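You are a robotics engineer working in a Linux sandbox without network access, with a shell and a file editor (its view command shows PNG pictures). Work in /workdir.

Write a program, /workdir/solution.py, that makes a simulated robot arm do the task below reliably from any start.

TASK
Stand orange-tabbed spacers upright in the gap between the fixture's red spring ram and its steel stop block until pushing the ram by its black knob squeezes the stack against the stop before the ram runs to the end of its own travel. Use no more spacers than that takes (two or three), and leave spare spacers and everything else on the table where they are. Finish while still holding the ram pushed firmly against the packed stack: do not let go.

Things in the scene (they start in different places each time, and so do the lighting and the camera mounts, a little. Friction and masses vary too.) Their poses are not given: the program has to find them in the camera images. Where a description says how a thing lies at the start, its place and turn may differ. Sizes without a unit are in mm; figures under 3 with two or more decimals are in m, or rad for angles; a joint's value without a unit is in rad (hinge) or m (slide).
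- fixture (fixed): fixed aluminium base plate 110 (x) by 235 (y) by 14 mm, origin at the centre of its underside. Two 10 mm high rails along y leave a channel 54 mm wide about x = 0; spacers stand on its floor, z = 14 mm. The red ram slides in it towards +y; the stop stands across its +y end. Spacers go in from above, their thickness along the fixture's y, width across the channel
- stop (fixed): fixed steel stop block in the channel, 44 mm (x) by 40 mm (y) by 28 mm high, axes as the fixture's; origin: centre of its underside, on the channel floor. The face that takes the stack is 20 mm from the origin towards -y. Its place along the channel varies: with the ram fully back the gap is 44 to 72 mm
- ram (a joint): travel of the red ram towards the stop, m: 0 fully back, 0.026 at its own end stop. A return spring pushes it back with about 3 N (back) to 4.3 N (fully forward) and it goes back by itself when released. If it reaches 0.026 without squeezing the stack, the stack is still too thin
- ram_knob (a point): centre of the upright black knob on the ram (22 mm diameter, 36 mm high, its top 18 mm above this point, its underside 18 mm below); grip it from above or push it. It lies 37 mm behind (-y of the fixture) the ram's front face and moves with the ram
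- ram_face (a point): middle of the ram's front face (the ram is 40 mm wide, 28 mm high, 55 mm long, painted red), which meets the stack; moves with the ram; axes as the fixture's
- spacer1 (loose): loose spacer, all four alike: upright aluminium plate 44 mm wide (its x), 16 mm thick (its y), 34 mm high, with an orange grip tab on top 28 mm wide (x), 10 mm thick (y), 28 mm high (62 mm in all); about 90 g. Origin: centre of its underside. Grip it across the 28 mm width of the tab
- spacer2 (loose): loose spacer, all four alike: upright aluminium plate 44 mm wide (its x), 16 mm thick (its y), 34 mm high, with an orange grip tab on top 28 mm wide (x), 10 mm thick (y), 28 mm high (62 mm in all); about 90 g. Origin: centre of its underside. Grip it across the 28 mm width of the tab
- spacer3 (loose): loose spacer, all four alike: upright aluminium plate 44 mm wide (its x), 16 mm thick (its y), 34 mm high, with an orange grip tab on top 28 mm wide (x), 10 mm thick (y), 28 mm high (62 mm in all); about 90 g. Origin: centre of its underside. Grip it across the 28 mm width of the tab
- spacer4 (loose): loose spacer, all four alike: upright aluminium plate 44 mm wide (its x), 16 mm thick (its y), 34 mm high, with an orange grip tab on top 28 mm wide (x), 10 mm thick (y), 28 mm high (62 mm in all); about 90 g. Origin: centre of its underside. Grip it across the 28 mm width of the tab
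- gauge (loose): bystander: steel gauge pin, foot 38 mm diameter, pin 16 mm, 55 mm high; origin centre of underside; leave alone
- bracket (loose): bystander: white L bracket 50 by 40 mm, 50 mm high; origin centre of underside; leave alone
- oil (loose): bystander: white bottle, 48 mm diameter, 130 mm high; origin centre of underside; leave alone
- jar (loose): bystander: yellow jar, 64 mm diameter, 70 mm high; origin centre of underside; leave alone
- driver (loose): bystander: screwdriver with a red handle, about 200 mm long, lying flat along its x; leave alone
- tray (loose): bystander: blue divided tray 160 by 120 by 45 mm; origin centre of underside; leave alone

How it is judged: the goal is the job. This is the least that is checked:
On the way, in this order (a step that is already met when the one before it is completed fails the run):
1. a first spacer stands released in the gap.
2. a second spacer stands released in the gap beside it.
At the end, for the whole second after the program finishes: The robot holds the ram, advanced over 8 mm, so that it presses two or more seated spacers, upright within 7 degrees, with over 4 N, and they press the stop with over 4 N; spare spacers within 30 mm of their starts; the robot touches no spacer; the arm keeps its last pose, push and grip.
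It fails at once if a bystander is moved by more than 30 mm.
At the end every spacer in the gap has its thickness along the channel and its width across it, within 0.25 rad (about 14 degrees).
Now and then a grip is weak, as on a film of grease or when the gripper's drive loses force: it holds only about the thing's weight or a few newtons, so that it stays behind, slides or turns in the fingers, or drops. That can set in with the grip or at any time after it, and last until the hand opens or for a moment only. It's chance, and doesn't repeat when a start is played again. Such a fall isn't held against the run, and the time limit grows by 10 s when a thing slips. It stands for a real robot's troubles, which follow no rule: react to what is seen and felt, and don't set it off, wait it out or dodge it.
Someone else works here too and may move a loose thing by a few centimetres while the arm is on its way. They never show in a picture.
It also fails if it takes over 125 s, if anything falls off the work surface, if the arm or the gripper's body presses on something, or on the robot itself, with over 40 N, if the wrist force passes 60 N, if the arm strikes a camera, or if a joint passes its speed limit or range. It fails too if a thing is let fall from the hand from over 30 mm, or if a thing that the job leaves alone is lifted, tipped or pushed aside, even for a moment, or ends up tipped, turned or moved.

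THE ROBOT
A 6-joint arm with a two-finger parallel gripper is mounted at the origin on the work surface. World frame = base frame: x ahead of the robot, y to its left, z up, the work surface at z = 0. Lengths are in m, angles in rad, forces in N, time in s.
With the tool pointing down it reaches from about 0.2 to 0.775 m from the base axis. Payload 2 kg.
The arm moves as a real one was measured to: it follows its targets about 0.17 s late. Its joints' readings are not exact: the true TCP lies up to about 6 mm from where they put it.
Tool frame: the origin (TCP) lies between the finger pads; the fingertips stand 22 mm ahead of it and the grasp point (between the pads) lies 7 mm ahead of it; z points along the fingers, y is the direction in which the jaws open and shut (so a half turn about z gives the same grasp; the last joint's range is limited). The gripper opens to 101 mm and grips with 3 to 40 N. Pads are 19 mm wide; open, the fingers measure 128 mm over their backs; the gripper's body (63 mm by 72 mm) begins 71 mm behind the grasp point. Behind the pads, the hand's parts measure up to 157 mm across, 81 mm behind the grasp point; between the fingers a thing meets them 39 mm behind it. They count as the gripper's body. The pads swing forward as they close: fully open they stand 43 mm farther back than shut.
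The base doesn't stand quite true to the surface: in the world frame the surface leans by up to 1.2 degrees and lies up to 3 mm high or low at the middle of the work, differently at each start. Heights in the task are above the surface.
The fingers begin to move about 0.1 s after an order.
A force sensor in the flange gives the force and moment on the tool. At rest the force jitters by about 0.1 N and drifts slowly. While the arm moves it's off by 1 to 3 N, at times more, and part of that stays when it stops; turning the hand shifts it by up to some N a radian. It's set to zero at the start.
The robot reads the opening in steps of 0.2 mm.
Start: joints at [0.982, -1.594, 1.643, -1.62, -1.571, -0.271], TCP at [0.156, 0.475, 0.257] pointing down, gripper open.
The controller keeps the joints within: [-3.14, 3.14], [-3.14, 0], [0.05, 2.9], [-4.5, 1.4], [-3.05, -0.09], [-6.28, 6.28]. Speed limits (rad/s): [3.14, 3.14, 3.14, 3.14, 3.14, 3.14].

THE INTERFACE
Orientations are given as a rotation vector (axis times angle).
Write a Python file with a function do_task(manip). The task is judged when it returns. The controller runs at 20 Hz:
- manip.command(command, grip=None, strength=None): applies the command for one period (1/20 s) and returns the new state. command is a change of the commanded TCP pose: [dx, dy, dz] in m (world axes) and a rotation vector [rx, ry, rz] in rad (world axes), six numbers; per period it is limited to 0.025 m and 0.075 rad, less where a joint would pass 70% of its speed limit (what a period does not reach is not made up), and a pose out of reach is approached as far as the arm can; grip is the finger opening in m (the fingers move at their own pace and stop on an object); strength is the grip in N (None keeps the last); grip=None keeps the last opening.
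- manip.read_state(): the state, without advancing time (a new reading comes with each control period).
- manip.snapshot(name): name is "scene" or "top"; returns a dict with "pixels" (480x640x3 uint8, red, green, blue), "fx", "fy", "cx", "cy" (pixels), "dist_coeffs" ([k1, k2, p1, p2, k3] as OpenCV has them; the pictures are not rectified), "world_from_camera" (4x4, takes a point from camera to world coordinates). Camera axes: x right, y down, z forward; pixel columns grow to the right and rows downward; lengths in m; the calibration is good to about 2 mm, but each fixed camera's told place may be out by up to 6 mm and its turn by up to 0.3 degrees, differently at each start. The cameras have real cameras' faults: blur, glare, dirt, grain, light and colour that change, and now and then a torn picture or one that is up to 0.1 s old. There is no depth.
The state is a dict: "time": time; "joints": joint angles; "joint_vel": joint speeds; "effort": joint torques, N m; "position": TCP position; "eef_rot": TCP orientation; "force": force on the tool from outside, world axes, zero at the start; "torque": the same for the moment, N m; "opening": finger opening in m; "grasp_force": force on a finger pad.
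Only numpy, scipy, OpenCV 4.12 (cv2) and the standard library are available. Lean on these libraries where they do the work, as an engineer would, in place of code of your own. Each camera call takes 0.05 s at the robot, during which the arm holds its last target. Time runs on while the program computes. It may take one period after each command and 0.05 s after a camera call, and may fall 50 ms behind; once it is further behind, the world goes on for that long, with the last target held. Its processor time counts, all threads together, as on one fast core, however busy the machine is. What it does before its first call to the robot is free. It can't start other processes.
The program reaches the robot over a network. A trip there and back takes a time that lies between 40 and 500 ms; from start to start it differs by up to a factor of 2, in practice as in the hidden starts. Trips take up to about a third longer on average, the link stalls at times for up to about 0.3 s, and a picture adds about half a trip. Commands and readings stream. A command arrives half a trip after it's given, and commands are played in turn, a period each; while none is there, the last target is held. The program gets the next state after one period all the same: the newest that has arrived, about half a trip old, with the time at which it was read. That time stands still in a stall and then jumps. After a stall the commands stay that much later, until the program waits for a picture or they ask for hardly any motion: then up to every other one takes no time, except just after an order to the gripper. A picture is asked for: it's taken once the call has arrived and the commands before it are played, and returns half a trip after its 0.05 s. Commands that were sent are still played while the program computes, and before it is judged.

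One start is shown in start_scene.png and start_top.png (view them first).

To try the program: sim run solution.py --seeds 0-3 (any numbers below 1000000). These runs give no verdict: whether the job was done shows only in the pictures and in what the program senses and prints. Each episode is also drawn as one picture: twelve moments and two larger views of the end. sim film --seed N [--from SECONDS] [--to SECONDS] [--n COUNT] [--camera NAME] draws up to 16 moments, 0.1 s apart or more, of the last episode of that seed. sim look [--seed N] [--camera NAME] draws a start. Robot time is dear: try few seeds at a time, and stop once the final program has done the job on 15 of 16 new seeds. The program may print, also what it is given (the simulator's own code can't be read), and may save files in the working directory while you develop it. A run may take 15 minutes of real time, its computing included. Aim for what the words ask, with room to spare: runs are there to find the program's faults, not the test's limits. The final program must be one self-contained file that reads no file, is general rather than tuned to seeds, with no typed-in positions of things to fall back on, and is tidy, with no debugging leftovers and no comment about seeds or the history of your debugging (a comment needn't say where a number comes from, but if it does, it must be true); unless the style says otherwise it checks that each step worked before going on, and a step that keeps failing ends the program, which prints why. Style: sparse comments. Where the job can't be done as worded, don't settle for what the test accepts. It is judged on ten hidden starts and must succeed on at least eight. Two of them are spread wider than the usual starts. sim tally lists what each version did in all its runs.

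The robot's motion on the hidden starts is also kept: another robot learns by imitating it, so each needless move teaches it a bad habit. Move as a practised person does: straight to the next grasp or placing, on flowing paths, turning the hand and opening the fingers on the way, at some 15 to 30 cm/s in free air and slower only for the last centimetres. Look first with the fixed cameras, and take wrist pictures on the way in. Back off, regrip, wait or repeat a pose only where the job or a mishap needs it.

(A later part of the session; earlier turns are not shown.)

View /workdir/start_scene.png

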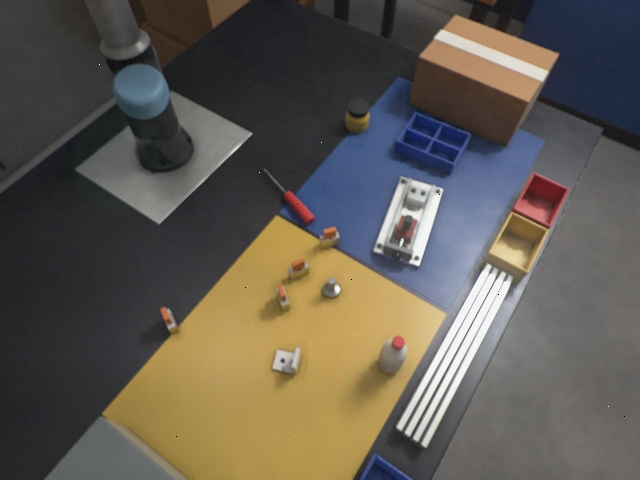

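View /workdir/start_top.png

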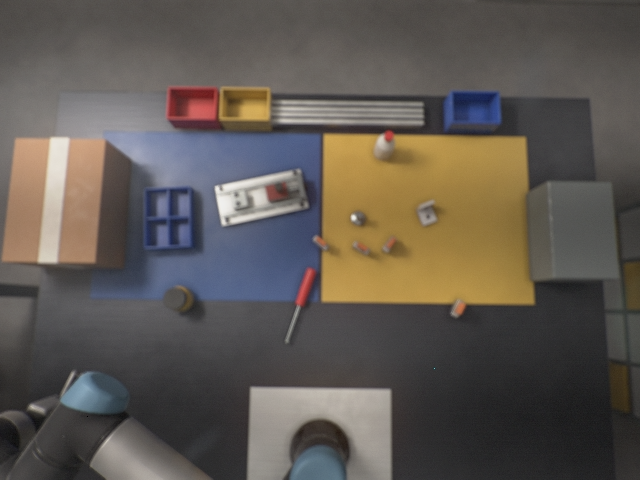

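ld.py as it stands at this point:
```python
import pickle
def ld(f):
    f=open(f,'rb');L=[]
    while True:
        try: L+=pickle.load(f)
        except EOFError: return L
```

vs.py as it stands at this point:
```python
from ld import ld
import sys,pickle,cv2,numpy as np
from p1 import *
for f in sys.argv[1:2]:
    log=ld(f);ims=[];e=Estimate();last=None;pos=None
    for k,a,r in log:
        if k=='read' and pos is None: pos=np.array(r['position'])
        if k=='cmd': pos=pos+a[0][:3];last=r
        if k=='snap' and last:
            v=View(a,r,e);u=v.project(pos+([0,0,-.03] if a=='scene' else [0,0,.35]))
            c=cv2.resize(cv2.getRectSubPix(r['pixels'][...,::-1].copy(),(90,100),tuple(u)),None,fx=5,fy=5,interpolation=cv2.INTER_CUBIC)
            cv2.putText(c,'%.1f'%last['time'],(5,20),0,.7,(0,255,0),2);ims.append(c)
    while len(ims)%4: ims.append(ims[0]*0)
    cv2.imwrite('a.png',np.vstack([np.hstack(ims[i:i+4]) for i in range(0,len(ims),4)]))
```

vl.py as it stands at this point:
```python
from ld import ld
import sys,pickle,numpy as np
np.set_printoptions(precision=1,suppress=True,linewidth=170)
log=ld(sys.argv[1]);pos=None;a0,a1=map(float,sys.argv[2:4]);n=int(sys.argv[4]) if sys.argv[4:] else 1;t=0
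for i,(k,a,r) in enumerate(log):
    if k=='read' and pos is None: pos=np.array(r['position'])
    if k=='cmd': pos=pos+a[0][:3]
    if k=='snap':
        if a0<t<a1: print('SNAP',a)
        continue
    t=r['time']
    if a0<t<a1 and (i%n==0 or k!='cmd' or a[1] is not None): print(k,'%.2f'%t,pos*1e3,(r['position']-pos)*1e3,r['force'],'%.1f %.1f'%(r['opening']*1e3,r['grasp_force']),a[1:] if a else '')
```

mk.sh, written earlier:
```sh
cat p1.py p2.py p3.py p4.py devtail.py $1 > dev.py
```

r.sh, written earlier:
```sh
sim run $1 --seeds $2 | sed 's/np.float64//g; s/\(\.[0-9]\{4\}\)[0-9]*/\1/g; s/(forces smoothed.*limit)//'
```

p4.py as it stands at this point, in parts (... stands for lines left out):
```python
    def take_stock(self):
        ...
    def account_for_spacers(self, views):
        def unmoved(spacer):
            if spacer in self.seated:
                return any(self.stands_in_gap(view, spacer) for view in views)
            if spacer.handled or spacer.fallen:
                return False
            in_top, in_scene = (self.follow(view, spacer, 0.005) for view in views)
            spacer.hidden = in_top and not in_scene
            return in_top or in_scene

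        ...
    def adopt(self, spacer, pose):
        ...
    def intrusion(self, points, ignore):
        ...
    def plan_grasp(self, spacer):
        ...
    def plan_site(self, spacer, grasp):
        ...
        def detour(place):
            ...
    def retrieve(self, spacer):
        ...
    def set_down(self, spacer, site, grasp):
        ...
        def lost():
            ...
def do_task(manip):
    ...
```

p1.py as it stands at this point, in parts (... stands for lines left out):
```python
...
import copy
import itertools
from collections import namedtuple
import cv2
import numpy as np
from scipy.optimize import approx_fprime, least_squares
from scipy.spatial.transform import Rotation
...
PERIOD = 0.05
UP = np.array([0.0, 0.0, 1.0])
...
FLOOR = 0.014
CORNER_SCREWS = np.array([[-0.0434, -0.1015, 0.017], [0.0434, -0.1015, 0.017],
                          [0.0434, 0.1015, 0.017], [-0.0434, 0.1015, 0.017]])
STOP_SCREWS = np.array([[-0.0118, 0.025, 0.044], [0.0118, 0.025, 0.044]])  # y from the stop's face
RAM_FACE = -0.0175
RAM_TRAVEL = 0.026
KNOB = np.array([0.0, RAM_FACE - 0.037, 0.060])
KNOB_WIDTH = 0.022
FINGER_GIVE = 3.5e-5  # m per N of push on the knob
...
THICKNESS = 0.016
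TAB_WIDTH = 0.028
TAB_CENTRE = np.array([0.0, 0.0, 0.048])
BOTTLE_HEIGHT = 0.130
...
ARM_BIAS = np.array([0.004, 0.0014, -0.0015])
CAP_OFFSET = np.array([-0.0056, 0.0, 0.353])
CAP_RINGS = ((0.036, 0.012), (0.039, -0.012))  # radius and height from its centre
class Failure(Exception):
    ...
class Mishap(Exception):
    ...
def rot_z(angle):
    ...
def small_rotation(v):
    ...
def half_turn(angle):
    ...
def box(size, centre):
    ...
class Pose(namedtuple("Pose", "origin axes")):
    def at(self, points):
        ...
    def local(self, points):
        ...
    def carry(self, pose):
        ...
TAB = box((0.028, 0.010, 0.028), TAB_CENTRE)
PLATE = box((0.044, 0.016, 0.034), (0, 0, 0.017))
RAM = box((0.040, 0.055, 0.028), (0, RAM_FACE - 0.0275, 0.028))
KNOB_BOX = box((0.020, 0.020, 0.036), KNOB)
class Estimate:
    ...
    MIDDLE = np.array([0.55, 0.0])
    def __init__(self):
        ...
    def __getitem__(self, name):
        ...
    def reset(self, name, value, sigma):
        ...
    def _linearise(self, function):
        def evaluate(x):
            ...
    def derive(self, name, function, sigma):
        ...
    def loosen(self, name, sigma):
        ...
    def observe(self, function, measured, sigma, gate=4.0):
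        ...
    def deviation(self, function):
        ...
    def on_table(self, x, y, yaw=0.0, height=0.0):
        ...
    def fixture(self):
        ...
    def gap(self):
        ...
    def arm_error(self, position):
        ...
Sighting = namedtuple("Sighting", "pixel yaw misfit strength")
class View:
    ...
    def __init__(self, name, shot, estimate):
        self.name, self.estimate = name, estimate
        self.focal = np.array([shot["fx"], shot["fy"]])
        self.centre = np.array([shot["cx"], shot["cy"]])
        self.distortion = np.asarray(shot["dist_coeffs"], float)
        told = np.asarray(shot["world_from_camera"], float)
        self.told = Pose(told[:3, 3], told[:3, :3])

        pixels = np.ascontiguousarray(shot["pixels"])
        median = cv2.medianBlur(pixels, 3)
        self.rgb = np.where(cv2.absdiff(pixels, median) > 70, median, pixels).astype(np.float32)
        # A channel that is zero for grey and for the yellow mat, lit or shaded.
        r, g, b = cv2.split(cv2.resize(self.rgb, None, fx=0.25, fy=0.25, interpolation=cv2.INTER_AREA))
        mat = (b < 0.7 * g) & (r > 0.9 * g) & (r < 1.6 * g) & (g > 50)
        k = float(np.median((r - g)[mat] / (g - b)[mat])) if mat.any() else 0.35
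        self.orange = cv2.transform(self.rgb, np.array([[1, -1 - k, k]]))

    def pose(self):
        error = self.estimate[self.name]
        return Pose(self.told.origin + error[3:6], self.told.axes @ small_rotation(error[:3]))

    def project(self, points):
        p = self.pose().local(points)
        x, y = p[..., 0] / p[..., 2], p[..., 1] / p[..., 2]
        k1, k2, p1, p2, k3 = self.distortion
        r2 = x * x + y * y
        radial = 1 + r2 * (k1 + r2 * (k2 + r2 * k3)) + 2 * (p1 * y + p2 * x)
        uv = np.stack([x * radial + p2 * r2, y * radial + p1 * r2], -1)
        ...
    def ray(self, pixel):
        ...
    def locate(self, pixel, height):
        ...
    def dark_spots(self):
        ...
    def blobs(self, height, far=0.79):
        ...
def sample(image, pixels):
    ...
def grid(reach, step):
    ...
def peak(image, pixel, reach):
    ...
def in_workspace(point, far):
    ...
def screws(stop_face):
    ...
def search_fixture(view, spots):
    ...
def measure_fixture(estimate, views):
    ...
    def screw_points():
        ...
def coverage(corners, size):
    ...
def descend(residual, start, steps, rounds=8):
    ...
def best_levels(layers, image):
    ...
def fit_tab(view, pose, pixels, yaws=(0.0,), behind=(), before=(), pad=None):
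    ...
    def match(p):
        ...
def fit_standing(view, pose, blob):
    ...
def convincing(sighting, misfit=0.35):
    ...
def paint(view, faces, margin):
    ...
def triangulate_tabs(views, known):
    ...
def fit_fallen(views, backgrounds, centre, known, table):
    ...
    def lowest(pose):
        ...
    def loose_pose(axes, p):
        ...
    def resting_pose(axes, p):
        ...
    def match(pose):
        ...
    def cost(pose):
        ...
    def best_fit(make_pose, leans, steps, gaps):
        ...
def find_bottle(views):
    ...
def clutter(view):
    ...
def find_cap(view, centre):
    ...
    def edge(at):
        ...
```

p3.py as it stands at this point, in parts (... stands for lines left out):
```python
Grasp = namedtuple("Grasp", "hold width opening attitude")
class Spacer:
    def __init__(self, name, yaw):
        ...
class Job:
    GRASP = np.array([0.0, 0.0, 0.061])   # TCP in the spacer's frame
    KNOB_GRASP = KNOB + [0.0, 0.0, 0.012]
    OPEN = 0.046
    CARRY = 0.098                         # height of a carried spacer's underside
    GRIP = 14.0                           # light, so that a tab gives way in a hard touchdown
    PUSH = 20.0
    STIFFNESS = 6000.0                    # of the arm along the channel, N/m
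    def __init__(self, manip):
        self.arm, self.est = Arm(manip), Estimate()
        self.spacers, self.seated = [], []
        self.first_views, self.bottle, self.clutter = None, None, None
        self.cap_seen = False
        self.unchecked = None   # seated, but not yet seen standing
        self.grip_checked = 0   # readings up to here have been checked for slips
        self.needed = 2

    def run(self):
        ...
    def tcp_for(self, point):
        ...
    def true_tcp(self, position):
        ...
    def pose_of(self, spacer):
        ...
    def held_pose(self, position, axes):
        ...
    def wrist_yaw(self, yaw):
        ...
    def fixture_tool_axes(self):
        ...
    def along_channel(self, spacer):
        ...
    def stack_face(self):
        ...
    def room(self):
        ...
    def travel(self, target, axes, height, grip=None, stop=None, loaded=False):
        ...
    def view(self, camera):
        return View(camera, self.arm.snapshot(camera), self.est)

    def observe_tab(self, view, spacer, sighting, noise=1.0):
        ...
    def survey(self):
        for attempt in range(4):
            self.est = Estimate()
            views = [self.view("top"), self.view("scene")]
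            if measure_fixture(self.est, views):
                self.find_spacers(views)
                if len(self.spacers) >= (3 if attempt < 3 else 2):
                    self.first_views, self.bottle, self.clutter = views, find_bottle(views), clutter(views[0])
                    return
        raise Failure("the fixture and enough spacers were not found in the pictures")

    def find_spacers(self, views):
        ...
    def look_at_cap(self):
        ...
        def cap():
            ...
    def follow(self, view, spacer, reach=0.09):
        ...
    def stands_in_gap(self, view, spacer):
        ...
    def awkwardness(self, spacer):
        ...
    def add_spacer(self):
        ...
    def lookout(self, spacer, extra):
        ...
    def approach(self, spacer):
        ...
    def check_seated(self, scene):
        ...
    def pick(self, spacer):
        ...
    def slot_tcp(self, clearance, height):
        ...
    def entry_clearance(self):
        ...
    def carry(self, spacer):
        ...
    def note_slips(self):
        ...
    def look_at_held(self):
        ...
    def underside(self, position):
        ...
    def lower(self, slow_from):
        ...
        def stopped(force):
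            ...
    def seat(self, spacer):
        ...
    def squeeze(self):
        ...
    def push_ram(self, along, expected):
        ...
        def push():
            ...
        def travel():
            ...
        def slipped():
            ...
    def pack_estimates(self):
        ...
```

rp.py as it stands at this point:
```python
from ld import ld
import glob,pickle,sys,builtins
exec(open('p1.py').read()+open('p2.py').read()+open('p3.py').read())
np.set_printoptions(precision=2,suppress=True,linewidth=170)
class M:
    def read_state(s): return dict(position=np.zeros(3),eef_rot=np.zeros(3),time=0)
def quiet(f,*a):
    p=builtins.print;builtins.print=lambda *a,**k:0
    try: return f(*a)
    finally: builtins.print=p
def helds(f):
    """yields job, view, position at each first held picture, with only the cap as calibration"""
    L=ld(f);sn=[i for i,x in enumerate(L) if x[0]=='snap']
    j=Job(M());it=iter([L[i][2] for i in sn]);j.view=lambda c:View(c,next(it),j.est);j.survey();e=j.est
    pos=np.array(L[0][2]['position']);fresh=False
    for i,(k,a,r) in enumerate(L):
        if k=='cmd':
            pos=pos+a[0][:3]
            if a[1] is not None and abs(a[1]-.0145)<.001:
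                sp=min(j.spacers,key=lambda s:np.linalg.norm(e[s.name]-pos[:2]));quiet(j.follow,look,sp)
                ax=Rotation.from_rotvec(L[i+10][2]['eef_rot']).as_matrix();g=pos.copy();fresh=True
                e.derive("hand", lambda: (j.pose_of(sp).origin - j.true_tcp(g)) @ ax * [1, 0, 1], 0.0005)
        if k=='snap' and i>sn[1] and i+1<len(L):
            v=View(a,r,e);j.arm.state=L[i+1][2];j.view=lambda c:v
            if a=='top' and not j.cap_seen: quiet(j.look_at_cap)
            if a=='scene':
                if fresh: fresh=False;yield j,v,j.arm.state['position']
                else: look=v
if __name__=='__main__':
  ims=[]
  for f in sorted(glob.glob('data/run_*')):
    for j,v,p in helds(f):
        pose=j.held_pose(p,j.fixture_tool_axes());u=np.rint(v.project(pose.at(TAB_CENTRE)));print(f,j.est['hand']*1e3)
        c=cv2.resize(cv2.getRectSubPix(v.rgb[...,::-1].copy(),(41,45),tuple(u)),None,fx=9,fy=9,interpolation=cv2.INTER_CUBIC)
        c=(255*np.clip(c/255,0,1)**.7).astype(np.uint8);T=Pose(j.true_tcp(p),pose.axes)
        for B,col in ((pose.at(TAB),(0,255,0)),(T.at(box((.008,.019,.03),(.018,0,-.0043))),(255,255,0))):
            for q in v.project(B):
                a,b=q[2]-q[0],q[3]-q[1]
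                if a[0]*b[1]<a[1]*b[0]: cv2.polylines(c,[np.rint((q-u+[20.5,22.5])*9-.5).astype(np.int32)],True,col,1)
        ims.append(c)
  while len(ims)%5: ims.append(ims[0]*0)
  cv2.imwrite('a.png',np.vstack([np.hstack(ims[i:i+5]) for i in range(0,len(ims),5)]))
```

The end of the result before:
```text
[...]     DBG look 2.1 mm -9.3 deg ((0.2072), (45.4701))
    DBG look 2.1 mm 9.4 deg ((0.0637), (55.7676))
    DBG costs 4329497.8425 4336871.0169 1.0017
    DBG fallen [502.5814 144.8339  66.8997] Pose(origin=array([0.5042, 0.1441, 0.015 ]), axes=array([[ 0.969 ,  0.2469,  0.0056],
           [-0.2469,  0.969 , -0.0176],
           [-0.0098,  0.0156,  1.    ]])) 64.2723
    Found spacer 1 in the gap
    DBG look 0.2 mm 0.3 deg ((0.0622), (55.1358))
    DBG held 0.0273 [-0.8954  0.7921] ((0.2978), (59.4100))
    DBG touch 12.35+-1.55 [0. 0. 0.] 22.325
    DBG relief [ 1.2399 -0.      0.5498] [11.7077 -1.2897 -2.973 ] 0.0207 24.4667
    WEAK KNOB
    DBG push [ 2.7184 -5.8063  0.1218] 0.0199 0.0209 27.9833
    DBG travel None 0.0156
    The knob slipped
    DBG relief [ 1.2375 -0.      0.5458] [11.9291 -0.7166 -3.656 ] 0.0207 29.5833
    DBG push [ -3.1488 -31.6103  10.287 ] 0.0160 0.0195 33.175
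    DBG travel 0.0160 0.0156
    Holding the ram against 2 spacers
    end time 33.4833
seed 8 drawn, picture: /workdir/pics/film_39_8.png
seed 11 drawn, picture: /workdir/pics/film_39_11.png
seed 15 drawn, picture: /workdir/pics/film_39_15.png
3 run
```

```bash
cd /workdir; python3 - <<'E'
s=open('p4.py').read()
s=s.replace('''            in_top, in_scene = (self.follow(view, spacer, 0.005) for view in views)
            spacer.hidden = in_top and not in_scene
            return in_top or in_scene
''','''            in_scene = self.follow(views[1], spacer, 0.005)
            spacer.hidden = not in_scene and self.follow(views[0], spacer, 0.005)
            return in_scene or spacer.hidden
''')
open('p4.py','w').write(s)
E
sh mk.sh; sh r.sh dev.py 20-25 > o1; grep -v "DBG cost \|DBG hand" o1
cat > tl.py <<'E'
from ld import ld
import sys,numpy as np
L=[r for k,a,r in ld(sys.argv[1]) if k!='snap'];t=np.array([r['time'] for r in L]);P=np.array([r['position'] for r in L]);o=np.array([r['opening'] for r in L])
T=np.arange(0,t[-1],.25);Q=np.array([np.interp(T,t,P[:,i]) for i in range(3)]).T
print(' '.join('%d'%(v*1e3)+('g' if abs(g)>.001 else '') for v,g in zip(np.linalg.norm(np.diff(Q,axis=0),axis=1)/.25,np.diff(np.interp(T,t,o)))))
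E
for f in $(grep -o "data/run.*" o1 | head -2); do python3 tl.py $f; done
```

```text
seed 20: ran (26.16 s, 0.42 s of it while the program computed)
  peaks : {'wrist_N': 31.95, 'joint_speed': 0.38}; upsets: ['spacer1 was moved 26 mm at 5.4 s']
  printed:
    data/run_3619804.pkl
    Gap 51.0 mm
    DBG cap [320.7237 216.589 ] [319.825  216.7773] ((0.3512), (0.3687))
    DBG look 0.5 mm 1.3 deg ((0.1887), (46.3230))
    DBG held 0.0273 [0.6188 0.3631] ((0.0808), (53.4905))
    DBG touch 15.71+-1.47 [ 0.  0. -0.] 10.225
    DBG hidden False True
    DBG seated top [ 0.293  -1.4451 -0.0131] 1.6157 ((0.0929), (53.8804))
    DBG look 0.5 mm -0.0 deg ((0.0564), (50.9511))
    DBG held 0.0273 [ 0.8977 -1.0398] ((0.1318), (49.2391))
    DBG touch 14.58+-1.13 [ 0.0001  0.     -0.0001] 19.1333
    DBG relief [-0.0638 -0.      0.0745] [-1.1774  0.1322  1.9716] 0.0207 21.1167
    DBG push [ -7.939  -28.6516  12.4875] 0.0191 0.0197 24.325
    DBG travel 0.0191 0.0190
    Holding the ram against 2 spacers
    end time 24.6333
seed 21: ran (34.4 s, 0.47 s of it while the program computed)
  peaks : {'wrist_N': 29.33, 'joint_speed': 0.5}
  printed:
    data/run_3976358.pkl
    Gap 72.3 mm
    DBG cap [391.3988 245.3021] [392.8335 246.2493] ((0.0586), (0.2357))
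    DBG look 0.1 mm 1.8 deg ((0.0703), (34.2125))
    DBG held 0.0273 [ 0.5814 -1.0295] ((0.1031), (29.7009))
    DBG touch 13.48+-1.57 [0. 0. 0.] 10.1833
    DBG hidden False False
    DBG seated scene [-0.2324  0.2883 -0.0231] -0.6684 ((0.0988), (31.9516))
    DBG look 0.3 mm 0.5 deg ((0.1007), (28.9437))
    DBG held 0.0273 [ 0.3222 -0.4053] ((0.1136), (28.6451))
    DBG touch 14.02+-0.94 [ 0.0001  0.     -0.0001] 18.4083
    DBG hidden False False
    DBG seated scene [-0.9129  8.3507 -0.0213] -0.9028 ((0.2452), (27.0317))
    DBG seated top [ 0.6707 -0.7889 -0.0213] 1.0961 ((0.1222), (49.7563))
    DBG look 0.2 mm 0.4 deg ((0.0662), (30.6600))
    DBG held 0.0273 [-0.0195 -0.0988] ((0.1576), (27.1824))
    DBG touch 14.17+-1.02 [ 0.0001  0.     -0.0001] 27.2
    DBG relief [-0.491  -0.      0.0298] [-7.1244  0.5836  6.1085] 0.0207 29.3917
    DBG push [ -7.3888 -26.495   10.2085] 0.0234 0.0197 32.6083
    DBG travel 0.0234 0.0241
    Holding the ram against 3 spacers
    end time 32.9
seed 22: ran (27.94 s, 0.35 s of it while the program computed)
  peaks : {'wrist_N': 33.5, 'joint_speed': 0.39}
  printed:
    data/run_3584063.pkl
    Gap 49.7 mm
    DBG cap [424.0461 310.1508] [423.1514 307.9895] ((0.0376), (0.4504))
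    DBG look 1.2 mm -0.0 deg ((0.0841), (44.0098))
    DBG held 0.0273 [-0.2866  0.351 ] ((0.1634), (41.2096))
    DBG touch 6.40+-1.89 [ 0.0001  0.     -0.0013] 12.775
    DBG hidden False False
    DBG seated scene [ 0.8778  1.5526 -0.01  ] -2.9795 ((0.0761), (47.2928))
    DBG look 0.9 mm -0.5 deg ((0.1615), (48.1590))
    DBG held 0.0273 [ 0.5612 -0.5215] ((0.1454), (45.7477))
    DBG touch 15.68+-1.42 [ 0.0001  0.     -0.    ] 21.125
    DBG relief [-0.2905 -0.      0.0623] [-4.7379  0.1259  5.2393] 0.0207 23.125
    DBG push [ -8.9808 -28.9097  13.7575] 0.0171 0.0197 26.1083
    DBG travel 0.0171 0.0176
    Holding the ram against 2 spacers
    end time 26.425
seed 23: ran (55.88 s, 0.77 s of it while the program computed)
  peaks : {'wrist_N': 38.0, 'joint_speed': 0.27}; upsets: ['spacer1 was moved 27 mm at 4.2 s']
  printed:
    data/run_3582705.pkl
    Gap 67.5 mm
    DBG cap [409.9539 255.7256] [409.0115 254.9753] ((-0.3843), (0.1732))
    DBG look 0.2 mm -0.5 deg ((0.0723), (57.8250))
    DBG held 0.0273 [ 0.8065 -1.0536] ((0.6072), (52.0933))
    DBG held 0.0273 [ 0.9102 -0.2033] ((0.6088), (50.0960))
    DBG held 0.0273 [ 0.9045 -0.2822] ((0.5955), (50.7320))
    The held tab cannot be made out; going in by feel
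    DBG touch 12.88+-2.04 [0. 0. 0.] 19.5667
    DBG hidden False False
    DBG seated scene [ 0.6868  0.884  -0.0046] 1.4355 ((0.1067), (64.3345))
    DBG look 0.4 mm 0.1 deg ((0.0762), (52.3341))
    DBG held 0.0273 [ 0.7009 -0.7082] ((0.4628), (56.1118))
    DBG held 0.0273 [ 0.7592 -0.7574] ((0.4601), (54.7618))
    DBG held 0.0273 [ 0.7477 -0.704 ] ((0.4611), (54.8439))
    The held tab cannot be made out; going in by feel
    DBG touch 12.91+-1.10 [ 0.0002  0.     -0.0001] 37.1083
    DBG hidden False False
    DBG seated scene [ 0.2768 -0.0172 -0.0035] 0.3900 ((0.1341), (65.0321))
    DBG look 27.3 mm 0.5 deg ((0.0685), (53.0310))
    DBG look 0.4 mm -0.8 deg ((0.0772), (51.2588))
    DBG held 0.0273 [ 2.406  -3.9837] ((0.3624), (79.4114))
    DBG touch 14.04+-1.11 [ 0.0002 -0.     -0.0001] 48.4417
    DBG relief [-0.9343 -0.     -0.0829] [-10.3831   1.2991   8.5093] 0.0213 50.4833
    DBG push [-11.725  -32.5188  15.7536] 0.0197 0.0197 53.9917
    DBG travel 0.0197 0.0194
    Holding the ram against 3 spacers
    end time 54.2917
seed 24: ran (37.22 s, 0.46 s of it while the program computed)
  peaks : {'wrist_N': 27.04, 'joint_speed': 0.23}; upsets: ['spacer1 was moved 35 mm at 12.5 s']
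  printed:
    data/run_3510333.pkl
    Gap 66.3 mm
    DBG cap [354.8791 223.5206] [357.6357 222.1203] ((-0.2661), (0.3391))
    DBG look 0.5 mm -1.7 deg ((0.0871), (38.2425))
    DBG held 0.0273 [-0.2763 -0.3892] ((0.1698), (45.7027))
    DBG touch 16.19+-1.33 [ 0.0002  0.     -0.0001] 10.325
    DBG hidden False False
    DBG seated scene [-0.5113 -0.4304 -0.0161] -6.4051 ((0.1028), (40.6917))
    DBG look 0.7 mm -0.6 deg ((0.0736), (43.9129))
    DBG held 0.0273 [0.1976 0.0107] ((0.1524), (44.1213))
    DBG touch 14.43+-1.03 [ 0.0001  0.     -0.0001] 19.475
    DBG hidden False False
    DBG seated scene [ 0.2054 -0.7097 -0.0167] -7.0850 ((0.1937), (39.0753))
    DBG look 0.2 mm -0.8 deg ((0.1019), (30.4561))
    DBG held 0.0273 [-0.2614  0.1919] ((0.1032), (43.4570))
    DBG touch 13.97+-0.99 [ 0.0001 -0.     -0.0001] 29.5417
    DBG relief [-0.0882 -0.      0.0736] [-2.0845 -0.0364  2.4865] 0.0207 31.6417
    DBG push [ -2.1481 -27.0988   1.998 ] 0.0181 0.0197 35.2833
    DBG travel 0.0181 0.0182
    Holding the ram against 3 spacers
    end time 35.5917
seed 25: ran (25.31 s, 0.33 s of it while the program computed)
  peaks : {'wrist_N': 29.27, 'joint_speed': 0.34}
  printed:
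    data/run_3705550.pkl
    Gap 46.0 mm
    DBG cap [388.4676 187.0941] [387.0407 186.3254] ((-0.8509), (0.2253))
    DBG look 0.3 mm 1.1 deg ((0.0548), (56.2912))
    DBG held 0.0273 [-0.6456  0.0089] ((0.0944), (48.5475))
    DBG touch 15.00+-1.33 [0. 0. 0.] 10.0083
    DBG hidden False True
    DBG seated top [ 0.263   0.4178 -0.026 ] 0.7767 ((0.1610), (54.0959))
    DBG look 0.4 mm 0.3 deg ((0.0556), (56.6024))
    DBG held 0.0273 [-0.4497  0.3382] ((0.0801), (47.3610))
    DBG touch 13.99+-0.95 [ 0.0002 -0.     -0.0001] 18.4833
    DBG relief [ 0.4456 -0.      0.2356] [ 3.6673  0.0903 -0.0194] 0.0204 20.475
    DBG push [ -3.4884 -28.698    4.5312] 0.0143 0.0195 23.475
    DBG travel 0.0143 0.0140
    Holding the ram against 2 spacers
    end time 23.7833
seed 20 drawn, picture: /workdir/pics/film_45_20.png
seed 21 drawn, picture: /workdir/pics/film_45_21.png
seed 22 drawn, picture: /workdir/pics/film_45_22.png
seed 23 drawn, picture: /workdir/pics/film_45_23.png
seed 24 drawn, picture: /workdir/pics/film_45_24.png
seed 25 drawn, picture: /workdir/pics/film_45_25.png
6 run
0 0 0 0 0 8g 129g 255g 273 214 209 269 273 273 242 178 132 5 1 19 109 102 44g 2g 1 110 255 204 156 219 225 218 162 79 26 0 57 137 100 29 2 1 4 7g 12g 150 185 192 266 262 141 74 7 0 29 122 100 34g 1g 0 89 248 217 172 261 268 194 120 29 9 14 112 131 61 14 2 2 1 3g 2g 62 96 52 4g 0g 0 1 17 16 3 6 7 7 7 7 2 1 0
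0 0 0 0 12g 157g 268g 278 278 278 274 273 278 278 244 142 20 3 7 98 110 63g 5g 1 101 213 153 256 268 264 231 57 13 2 85 136 85 23 2 4 4 2 10 6g 44 153 238 271 273 213 127 7 38 117 97 39g 1g 10 158 181 199 270 275 263 156 18 4 28 117 118 54 13 2 3 2 11 5g 56 148 245 272 273 224 142 7 1 8 98 99 83 22g 1g 11 160 184 199 269 274 274 221 41 12 6 99 135 70 19 2 3 2 8 7g 19g 85 97 49 4g 1g 0 2 18 22 13 4 7 7 7 7 3 1 0
```

```bash
cd /workdir; python3 vs.py data/run_3582705.pkl; python3 vl.py data/run_3584063.pkl 5.5 8.2 2 | cut -c1-110; cp a.png c.png; python3 vs.py data/run_3584063.pkl
```

View /workdir/c.png

View /workdir/a.png

```text
cmd 5.60 [ 374.5 -183.8   64.8] [-1.3  0.5 27.1] [ 0.6 -0.7  1.1] 46.0 0.0 (None, None)
cmd 5.70 [ 374.5 -183.8   64.8] [-0.4  0.1 17.9] [ 0.6 -0.6  0.8] 46.0 0.0 (None, None)
cmd 5.80 [ 374.5 -183.8   64.8] [-0.1  0.   9.4] [ 0.4 -0.6 -0. ] 46.0 0.0 (None, None)
cmd 5.90 [ 374.5 -183.8   64.8] [-0.1  0.1  3.5] [ 1.1 -0.5  0. ] 46.0 0.0 (None, None)
cmd 6.00 [ 374.5 -183.8   64.8] [-0.1  0.   1.1] [-0.  -0.3  0.1] 36.8 0.0 (None, None)
cmd 6.10 [ 374.5 -183.8   64.8] [ 0.1 -0.2  0.6] [-1.4  0.5  8. ] 27.4 12.0 (None, None)
cmd 6.18 [ 374.5 -183.8   66.7] [ 0.2 -0.3 -1.4] [-1.2  0.8  9.6] 27.4 12.1 (None, None)
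cmd 6.29 [ 374.5 -183.8   77.2] [  0.2  -0.2 -12. ] [ 1.  -0.5  2.2] 27.4 13.1 (None, None)
cmd 6.39 [ 374.5 -183.8   98.4] [  0.1  -0.1 -33.5] [ 0.7 -0.2  2.2] 27.4 13.2 (None, None)
cmd 6.50 [ 374.5 -183.8  124.4] [  0.1  -0.1 -59.4] [ 1.2 -0.6  2.1] 27.4 13.2 (None, None)
cmd 6.60 [ 374.6 -183.5  145.6] [ -0.1  -0.3 -80.6] [ 0.7 -0.3 -0.6] 27.4 13.0 (None, None)
cmd 6.70 [ 376.1 -178.2  156.1] [ -1.8  -5.5 -88.4] [ 0.6 -0.3 -1.6] 27.4 13.0 (None, None)
cmd 6.79 [ 380.7 -162.2  158. ] [ -6.4 -21.4 -81.9] [-0.1 -1.3 -2.1] 27.4 13.0 (None, None)
cmd 6.89 [ 387.7 -137.8  158. ] [-13.2 -46.1 -64.5] [-0.  -1.  -2.3] 27.4 13.0 (None, None)
cmd 6.99 [ 395.3 -111.5  158. ] [-20.4 -72.7 -42. ] [ 0.8 -0.7 -0.6] 27.4 13.0 (None, None)
cmd 7.10 [402.9 -85.2 158. ] [-27.5 -98.  -20.1] [ 0.4 -1.4 -0. ] 27.4 13.0 (None, None)
cmd 7.20 [410.4 -59.  158. ] [ -33.5 -118.5   -7.8] [ 0.2 -2.1 -0.2] 27.4 13.0 (None, None)
cmd 7.30 [418.  -32.7 158. ] [ -37.1 -130.7   -2.6] [ 0.1 -2.1 -0.3] 27.4 13.0 (None, None)
cmd 7.40 [425.5  -6.4 158. ] [ -38.5 -135.9   -0.9] [ 0.9 -1.2 -0.5] 27.4 13.0 (None, None)
cmd 7.50 [433.1  19.9 158. ] [ -38.9 -137.7   -0.3] [ 0.6 -1.  -0.3] 27.4 13.0 (None, None)
cmd 7.59 [440.6  46.2 158. ] [ -39.6 -140.5   -0.1] [-0.2 -0.7 -0.5] 27.4 13.0 (None, None)
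cmd 7.69 [448.2  72.5 158. ] [ -39.6 -140.7   -0.1] [ 0.7 -0.6  1.1] 27.4 13.0 (None, None)
cmd 7.80 [455.8  98.7 158. ] [ -39.  -138.6   -0. ] [ 0.2  0.1 -0.5] 27.4 13.0 (None, None)
cmd 7.90 [463.3 125.  158. ] [ -39.  -138.7    0. ] [ 1.  -1.6 -0.7] 27.4 13.0 (None, None)
cmd 8.00 [470.9 151.3 158. ] [ -39.  -138.8    0. ] [ 0.  -0.6  0.1] 27.4 13.0 (None, None)
cmd 8.09 [478.4 177.6 158. ] [ -39.7 -141.     0.1] [-1.3 -1.   0.3] 27.4 13.0 (None, None)
```

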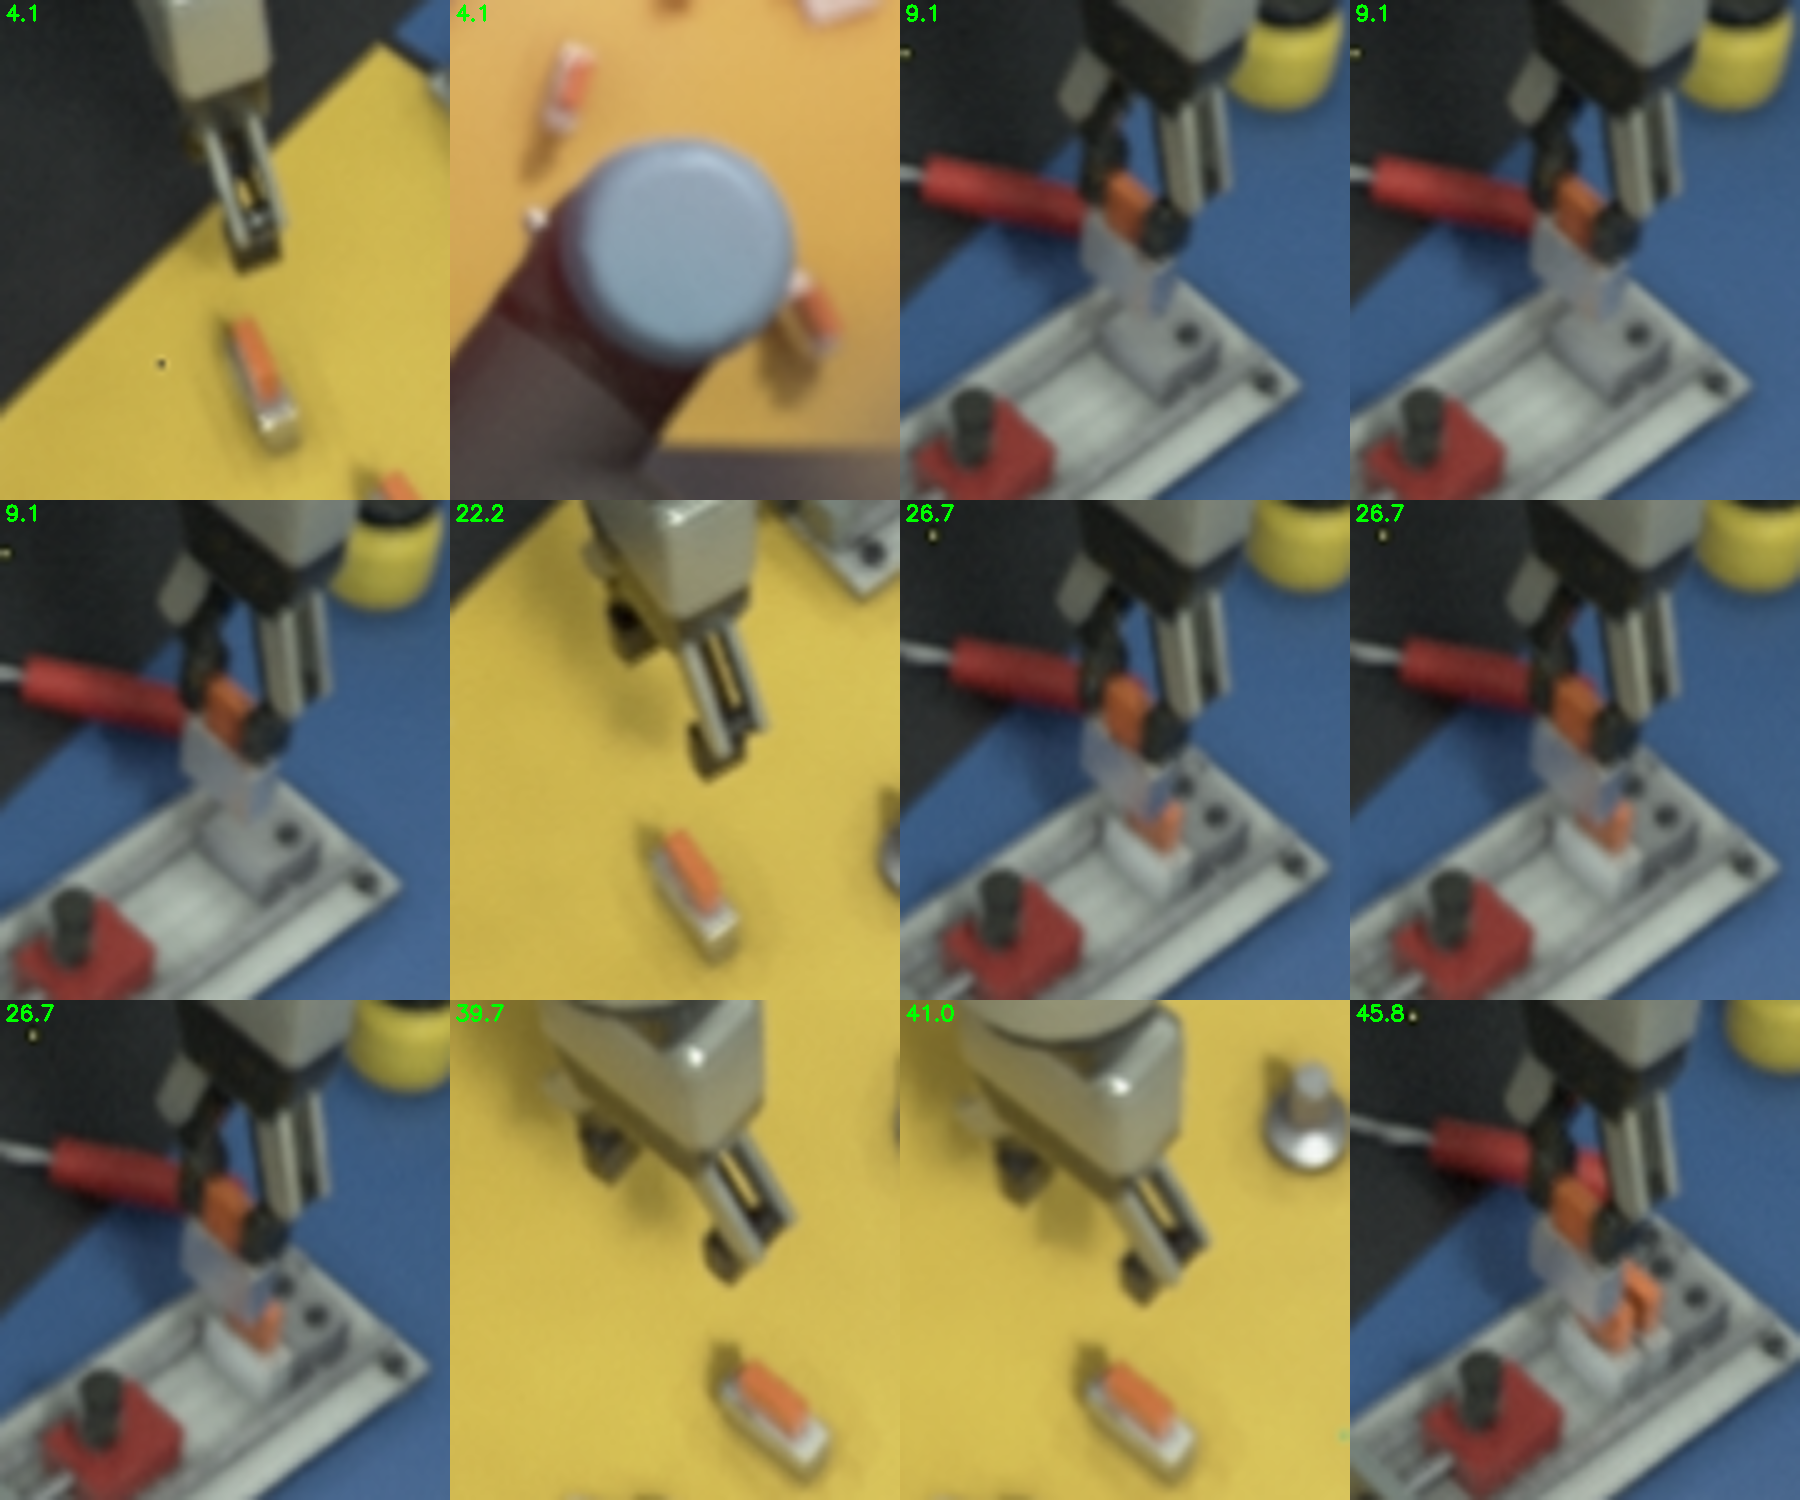

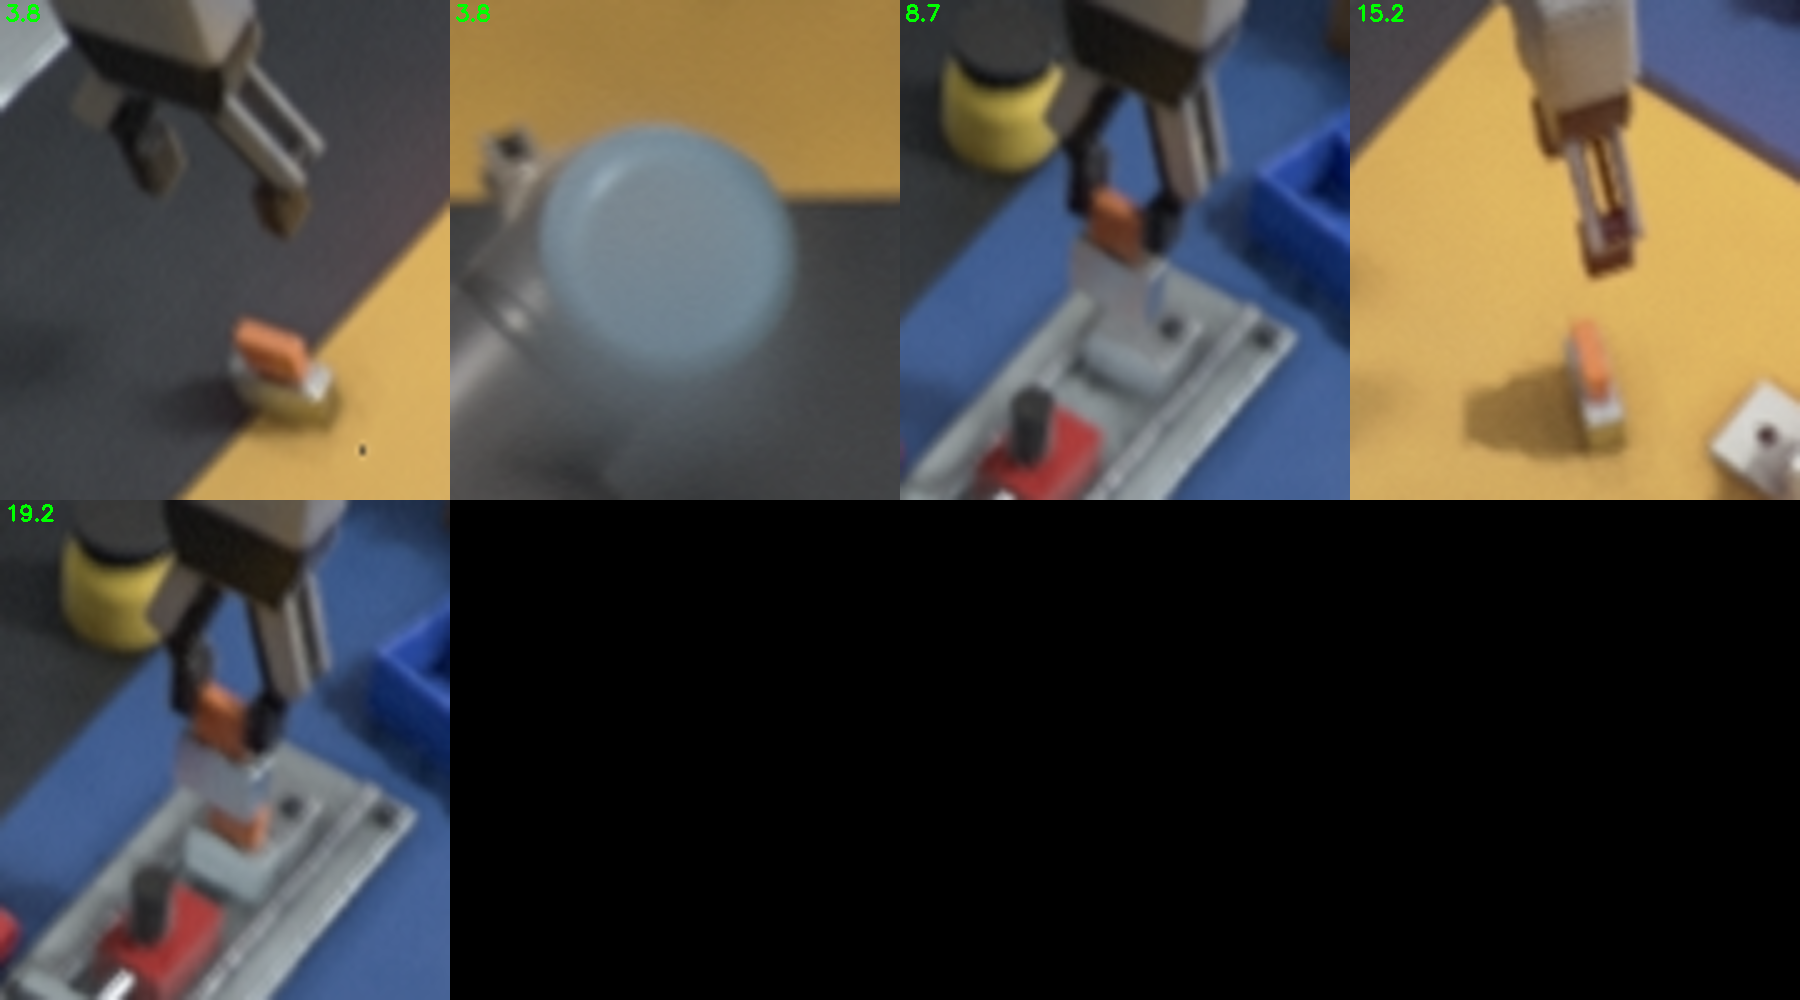

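```bash
cd /workdir; python3 - <<'E'
s=open('p1.py').read()
s=s.replace('''        self.orange = cv2.transform(self.rgb, np.array([[1, -1 - k, k]]))
''','''        self.orange = cv2.transform(self.rgb, np.array([[1, -1 - k, k]]))
        self.tab_scale = 1.9 - k

    def red_things(self):
        r, g, b = cv2.split(cv2.blur(self.rgb, (3, 3)))
        mask = ((cv2.blur(self.orange, (3, 3)) > 18) & (g - b < 0.12 * (r - b))).astype(np.uint8)
        return cv2.dilate(cv2.morphologyEx(mask, cv2.MORPH_OPEN, np.ones((4, 4))), np.ones((5, 5))) > 0

    def mute(self, red):
        """Where red things lie, count only the share of a tab's colour: green over blue."""
        share = self.tab_scale * np.maximum(self.rgb[red, 1] - self.rgb[red, 2], 0)
        self.orange[red] = np.minimum(self.orange[red], share)
''')
open('p1.py','w').write(s)
s=open('p3.py').read()
s=s.replace('''        return View(camera, self.arm.snapshot(camera), self.est)
''','''        view = View(camera, self.arm.snapshot(camera), self.est)
        if camera in self.red:
            view.mute(self.red[camera])
        return view
''').replace("        self.cap_seen = False\n","        self.red = {}\n        self.cap_seen = False\n").replace('''clutter(views[0])
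                    return''','''clutter(views[0])
                    self.red = {view.name: view.red_things() for view in views}
                    return''')
open('p3.py','w').write(s)
E
cat > rp3.py <<'E'
exec(open('rp.py').read().split("if __name__")[0])
import glob
for f in sorted(glob.glob('data/run_*')):
    L=ld(f);sn=[i for i,x in enumerate(L) if x[0]=='snap']
    j=Job(M());it=iter([L[i][2] for i in sn]);j.view=lambda c:View(c,next(it),j.est)
    o=j.observe_tab;R=[]
    def ob(v,sp,s,noise=1):
        m=s.pixel-v.project(j.pose_of(sp).at(TAB_CENTRE));r=o(v,sp,s,noise)
        if j.est.cov[j.est.slots[sp.name]][0,j.est.slots[sp.name].start]<1e-4 and np.abs(m).max()>1e-3 and '3584063' in f: print('  ',sp.name,v.name,j.est[sp.name],m,round(s.misfit,2),r,j.est['table']*1e3)
    j.observe_tab=ob;j.survey();print(f,j.est['table']*1e3,j.est.deviation(lambda:j.est['table'])*1e3,len(j.spacers),[s.hidden for s in j.spacers].count(True))
for f in ('data/run_3582705.pkl',):
    for j,v,p in helds(f):
        j.arm.position=p;j.arm.history=[];j.arm.state=dict(position=p,opening=.027);v.mute(j.red['scene']);j.look_at_held()
        j.spacers[0].yaw=0
E
python3 rp3.py
```

```text
data/run_3296910.pkl [ 0.6  -0.99 10.28] [1.8  5.66 4.45] 4 0
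data/run_3415932.pkl [-2.2  -7.12 -4.22] [1.77 6.59 5.66] 4 0
data/run_3443323.pkl [-0.88 11.05  3.35] [1.82 6.03 4.22] 4 0
data/run_3472235.pkl [-1.56 -5.91 16.71] [1.8  7.16 4.8 ] 4 0
data/run_3478180.pkl [-0.58  7.42 -5.08] [1.79 6.32 5.16] 4 0
data/run_3510333.pkl [-0.25  6.42 11.11] [1.78 6.71 4.53] 4 0
data/run_3513030.pkl [ 0.64 -5.61 12.49] [1.82 6.75 4.17] 4 0
data/run_3545896.pkl [-0.15 -5.82 17.93] [1.82 6.38 4.33] 4 0
data/run_3582705.pkl [-0.16 -5.01 -4.7 ] [1.79 7.35 5.  ] 4 0
   spacer 1 top [ 0.54 -0.15] [0.14 0.12] 0.07 True [-0.89 -6.58 -6.96]
   spacer 1 scene [ 0.54 -0.15] [ 1.14 -1.95] 0.21 True [ -0.58  -8.12 -10.4 ]
   spacer 2 top [ 0.63 -0.34] [-0.85  0.58] 0.07 True [ -0.58  -8.12 -10.41]
   spacer 2 scene [ 0.63 -0.34] [ 0.73 -1.29] 0.1 True [ -0.53  -7.5  -11.78]
   spacer 3 top [ 0.53 -0.25] [-1.17  0.55] 0.06 True [ -0.53  -7.49 -11.79]
   spacer 3 scene [ 0.53 -0.25] [0.77 0.43] 0.13 True [ -0.76  -6.2  -10.09]
   spacer 4 top [ 0.38 -0.19] [-1.07  0.21] 0.08 True [ -0.75  -6.19 -10.11]
   spacer 4 scene [ 0.38 -0.19] [ 0.87 -0.73] 0.14 True [-0.97 -9.78 -8.89]
data/run_3584063.pkl [-0.97 -9.78 -8.89] [1.81 6.28 4.28] 4 0
data/run_3596737.pkl [ -0.45 -12.21   3.46] [1.8  5.88 4.02] 4 0
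data/run_3619804.pkl [ -1.04   2.41 -16.27] [1.81 7.25 4.75] 4 1
data/run_3640984.pkl [-0.5   8.01 -6.14] [1.84 7.01 4.39] 4 0
data/run_3644467.pkl [ -0.76 -13.76  -1.6 ] [1.8  6.5  4.63] 4 0
data/run_3705550.pkl [ -1.44 -18.68  -9.33] [1.77 6.04 4.88] 4 0
data/run_3710520.pkl [ 0.06 -8.1  -2.73] [1.84 7.53 5.12] 4 0
data/run_3846171.pkl [-1.54 -8.8  -3.74] [1.79 6.6  4.59] 4 0
data/run_3927635.pkl [ 0.54 -6.16  2.02] [1.81 7.35 4.71] 4 0
data/run_3976358.pkl [  0.55 -16.24  -1.78] [1.81 7.13 4.79] 4 0
data/run_3977690.pkl [ 0.93 -8.6   3.97] [1.78 6.14 4.92] 4 0
data/run_3986586.pkl [ 0.89 -9.76  2.45] [1.82 6.95 4.6 ] 4 0
DBG held 0.027 [ 0.4  -1.38] (np.float64(0.20486964685494494), np.float64(60.23512899573105))
DBG hand [ 0.37 -0.03 59.9 ] 2.5
DBG held 0.027 [0.4  0.29] (np.float64(0.18301025341736904), np.float64(61.36972314998145))
DBG hand [ 0.16  0.08 60.83] 2.5
DBG held 0.027 [ 2.12 -0.97] (np.float64(0.3149027655365738), np.float64(59.8670520881668))
DBG hand [ 1.68  0.12 60.57] 2.5
```

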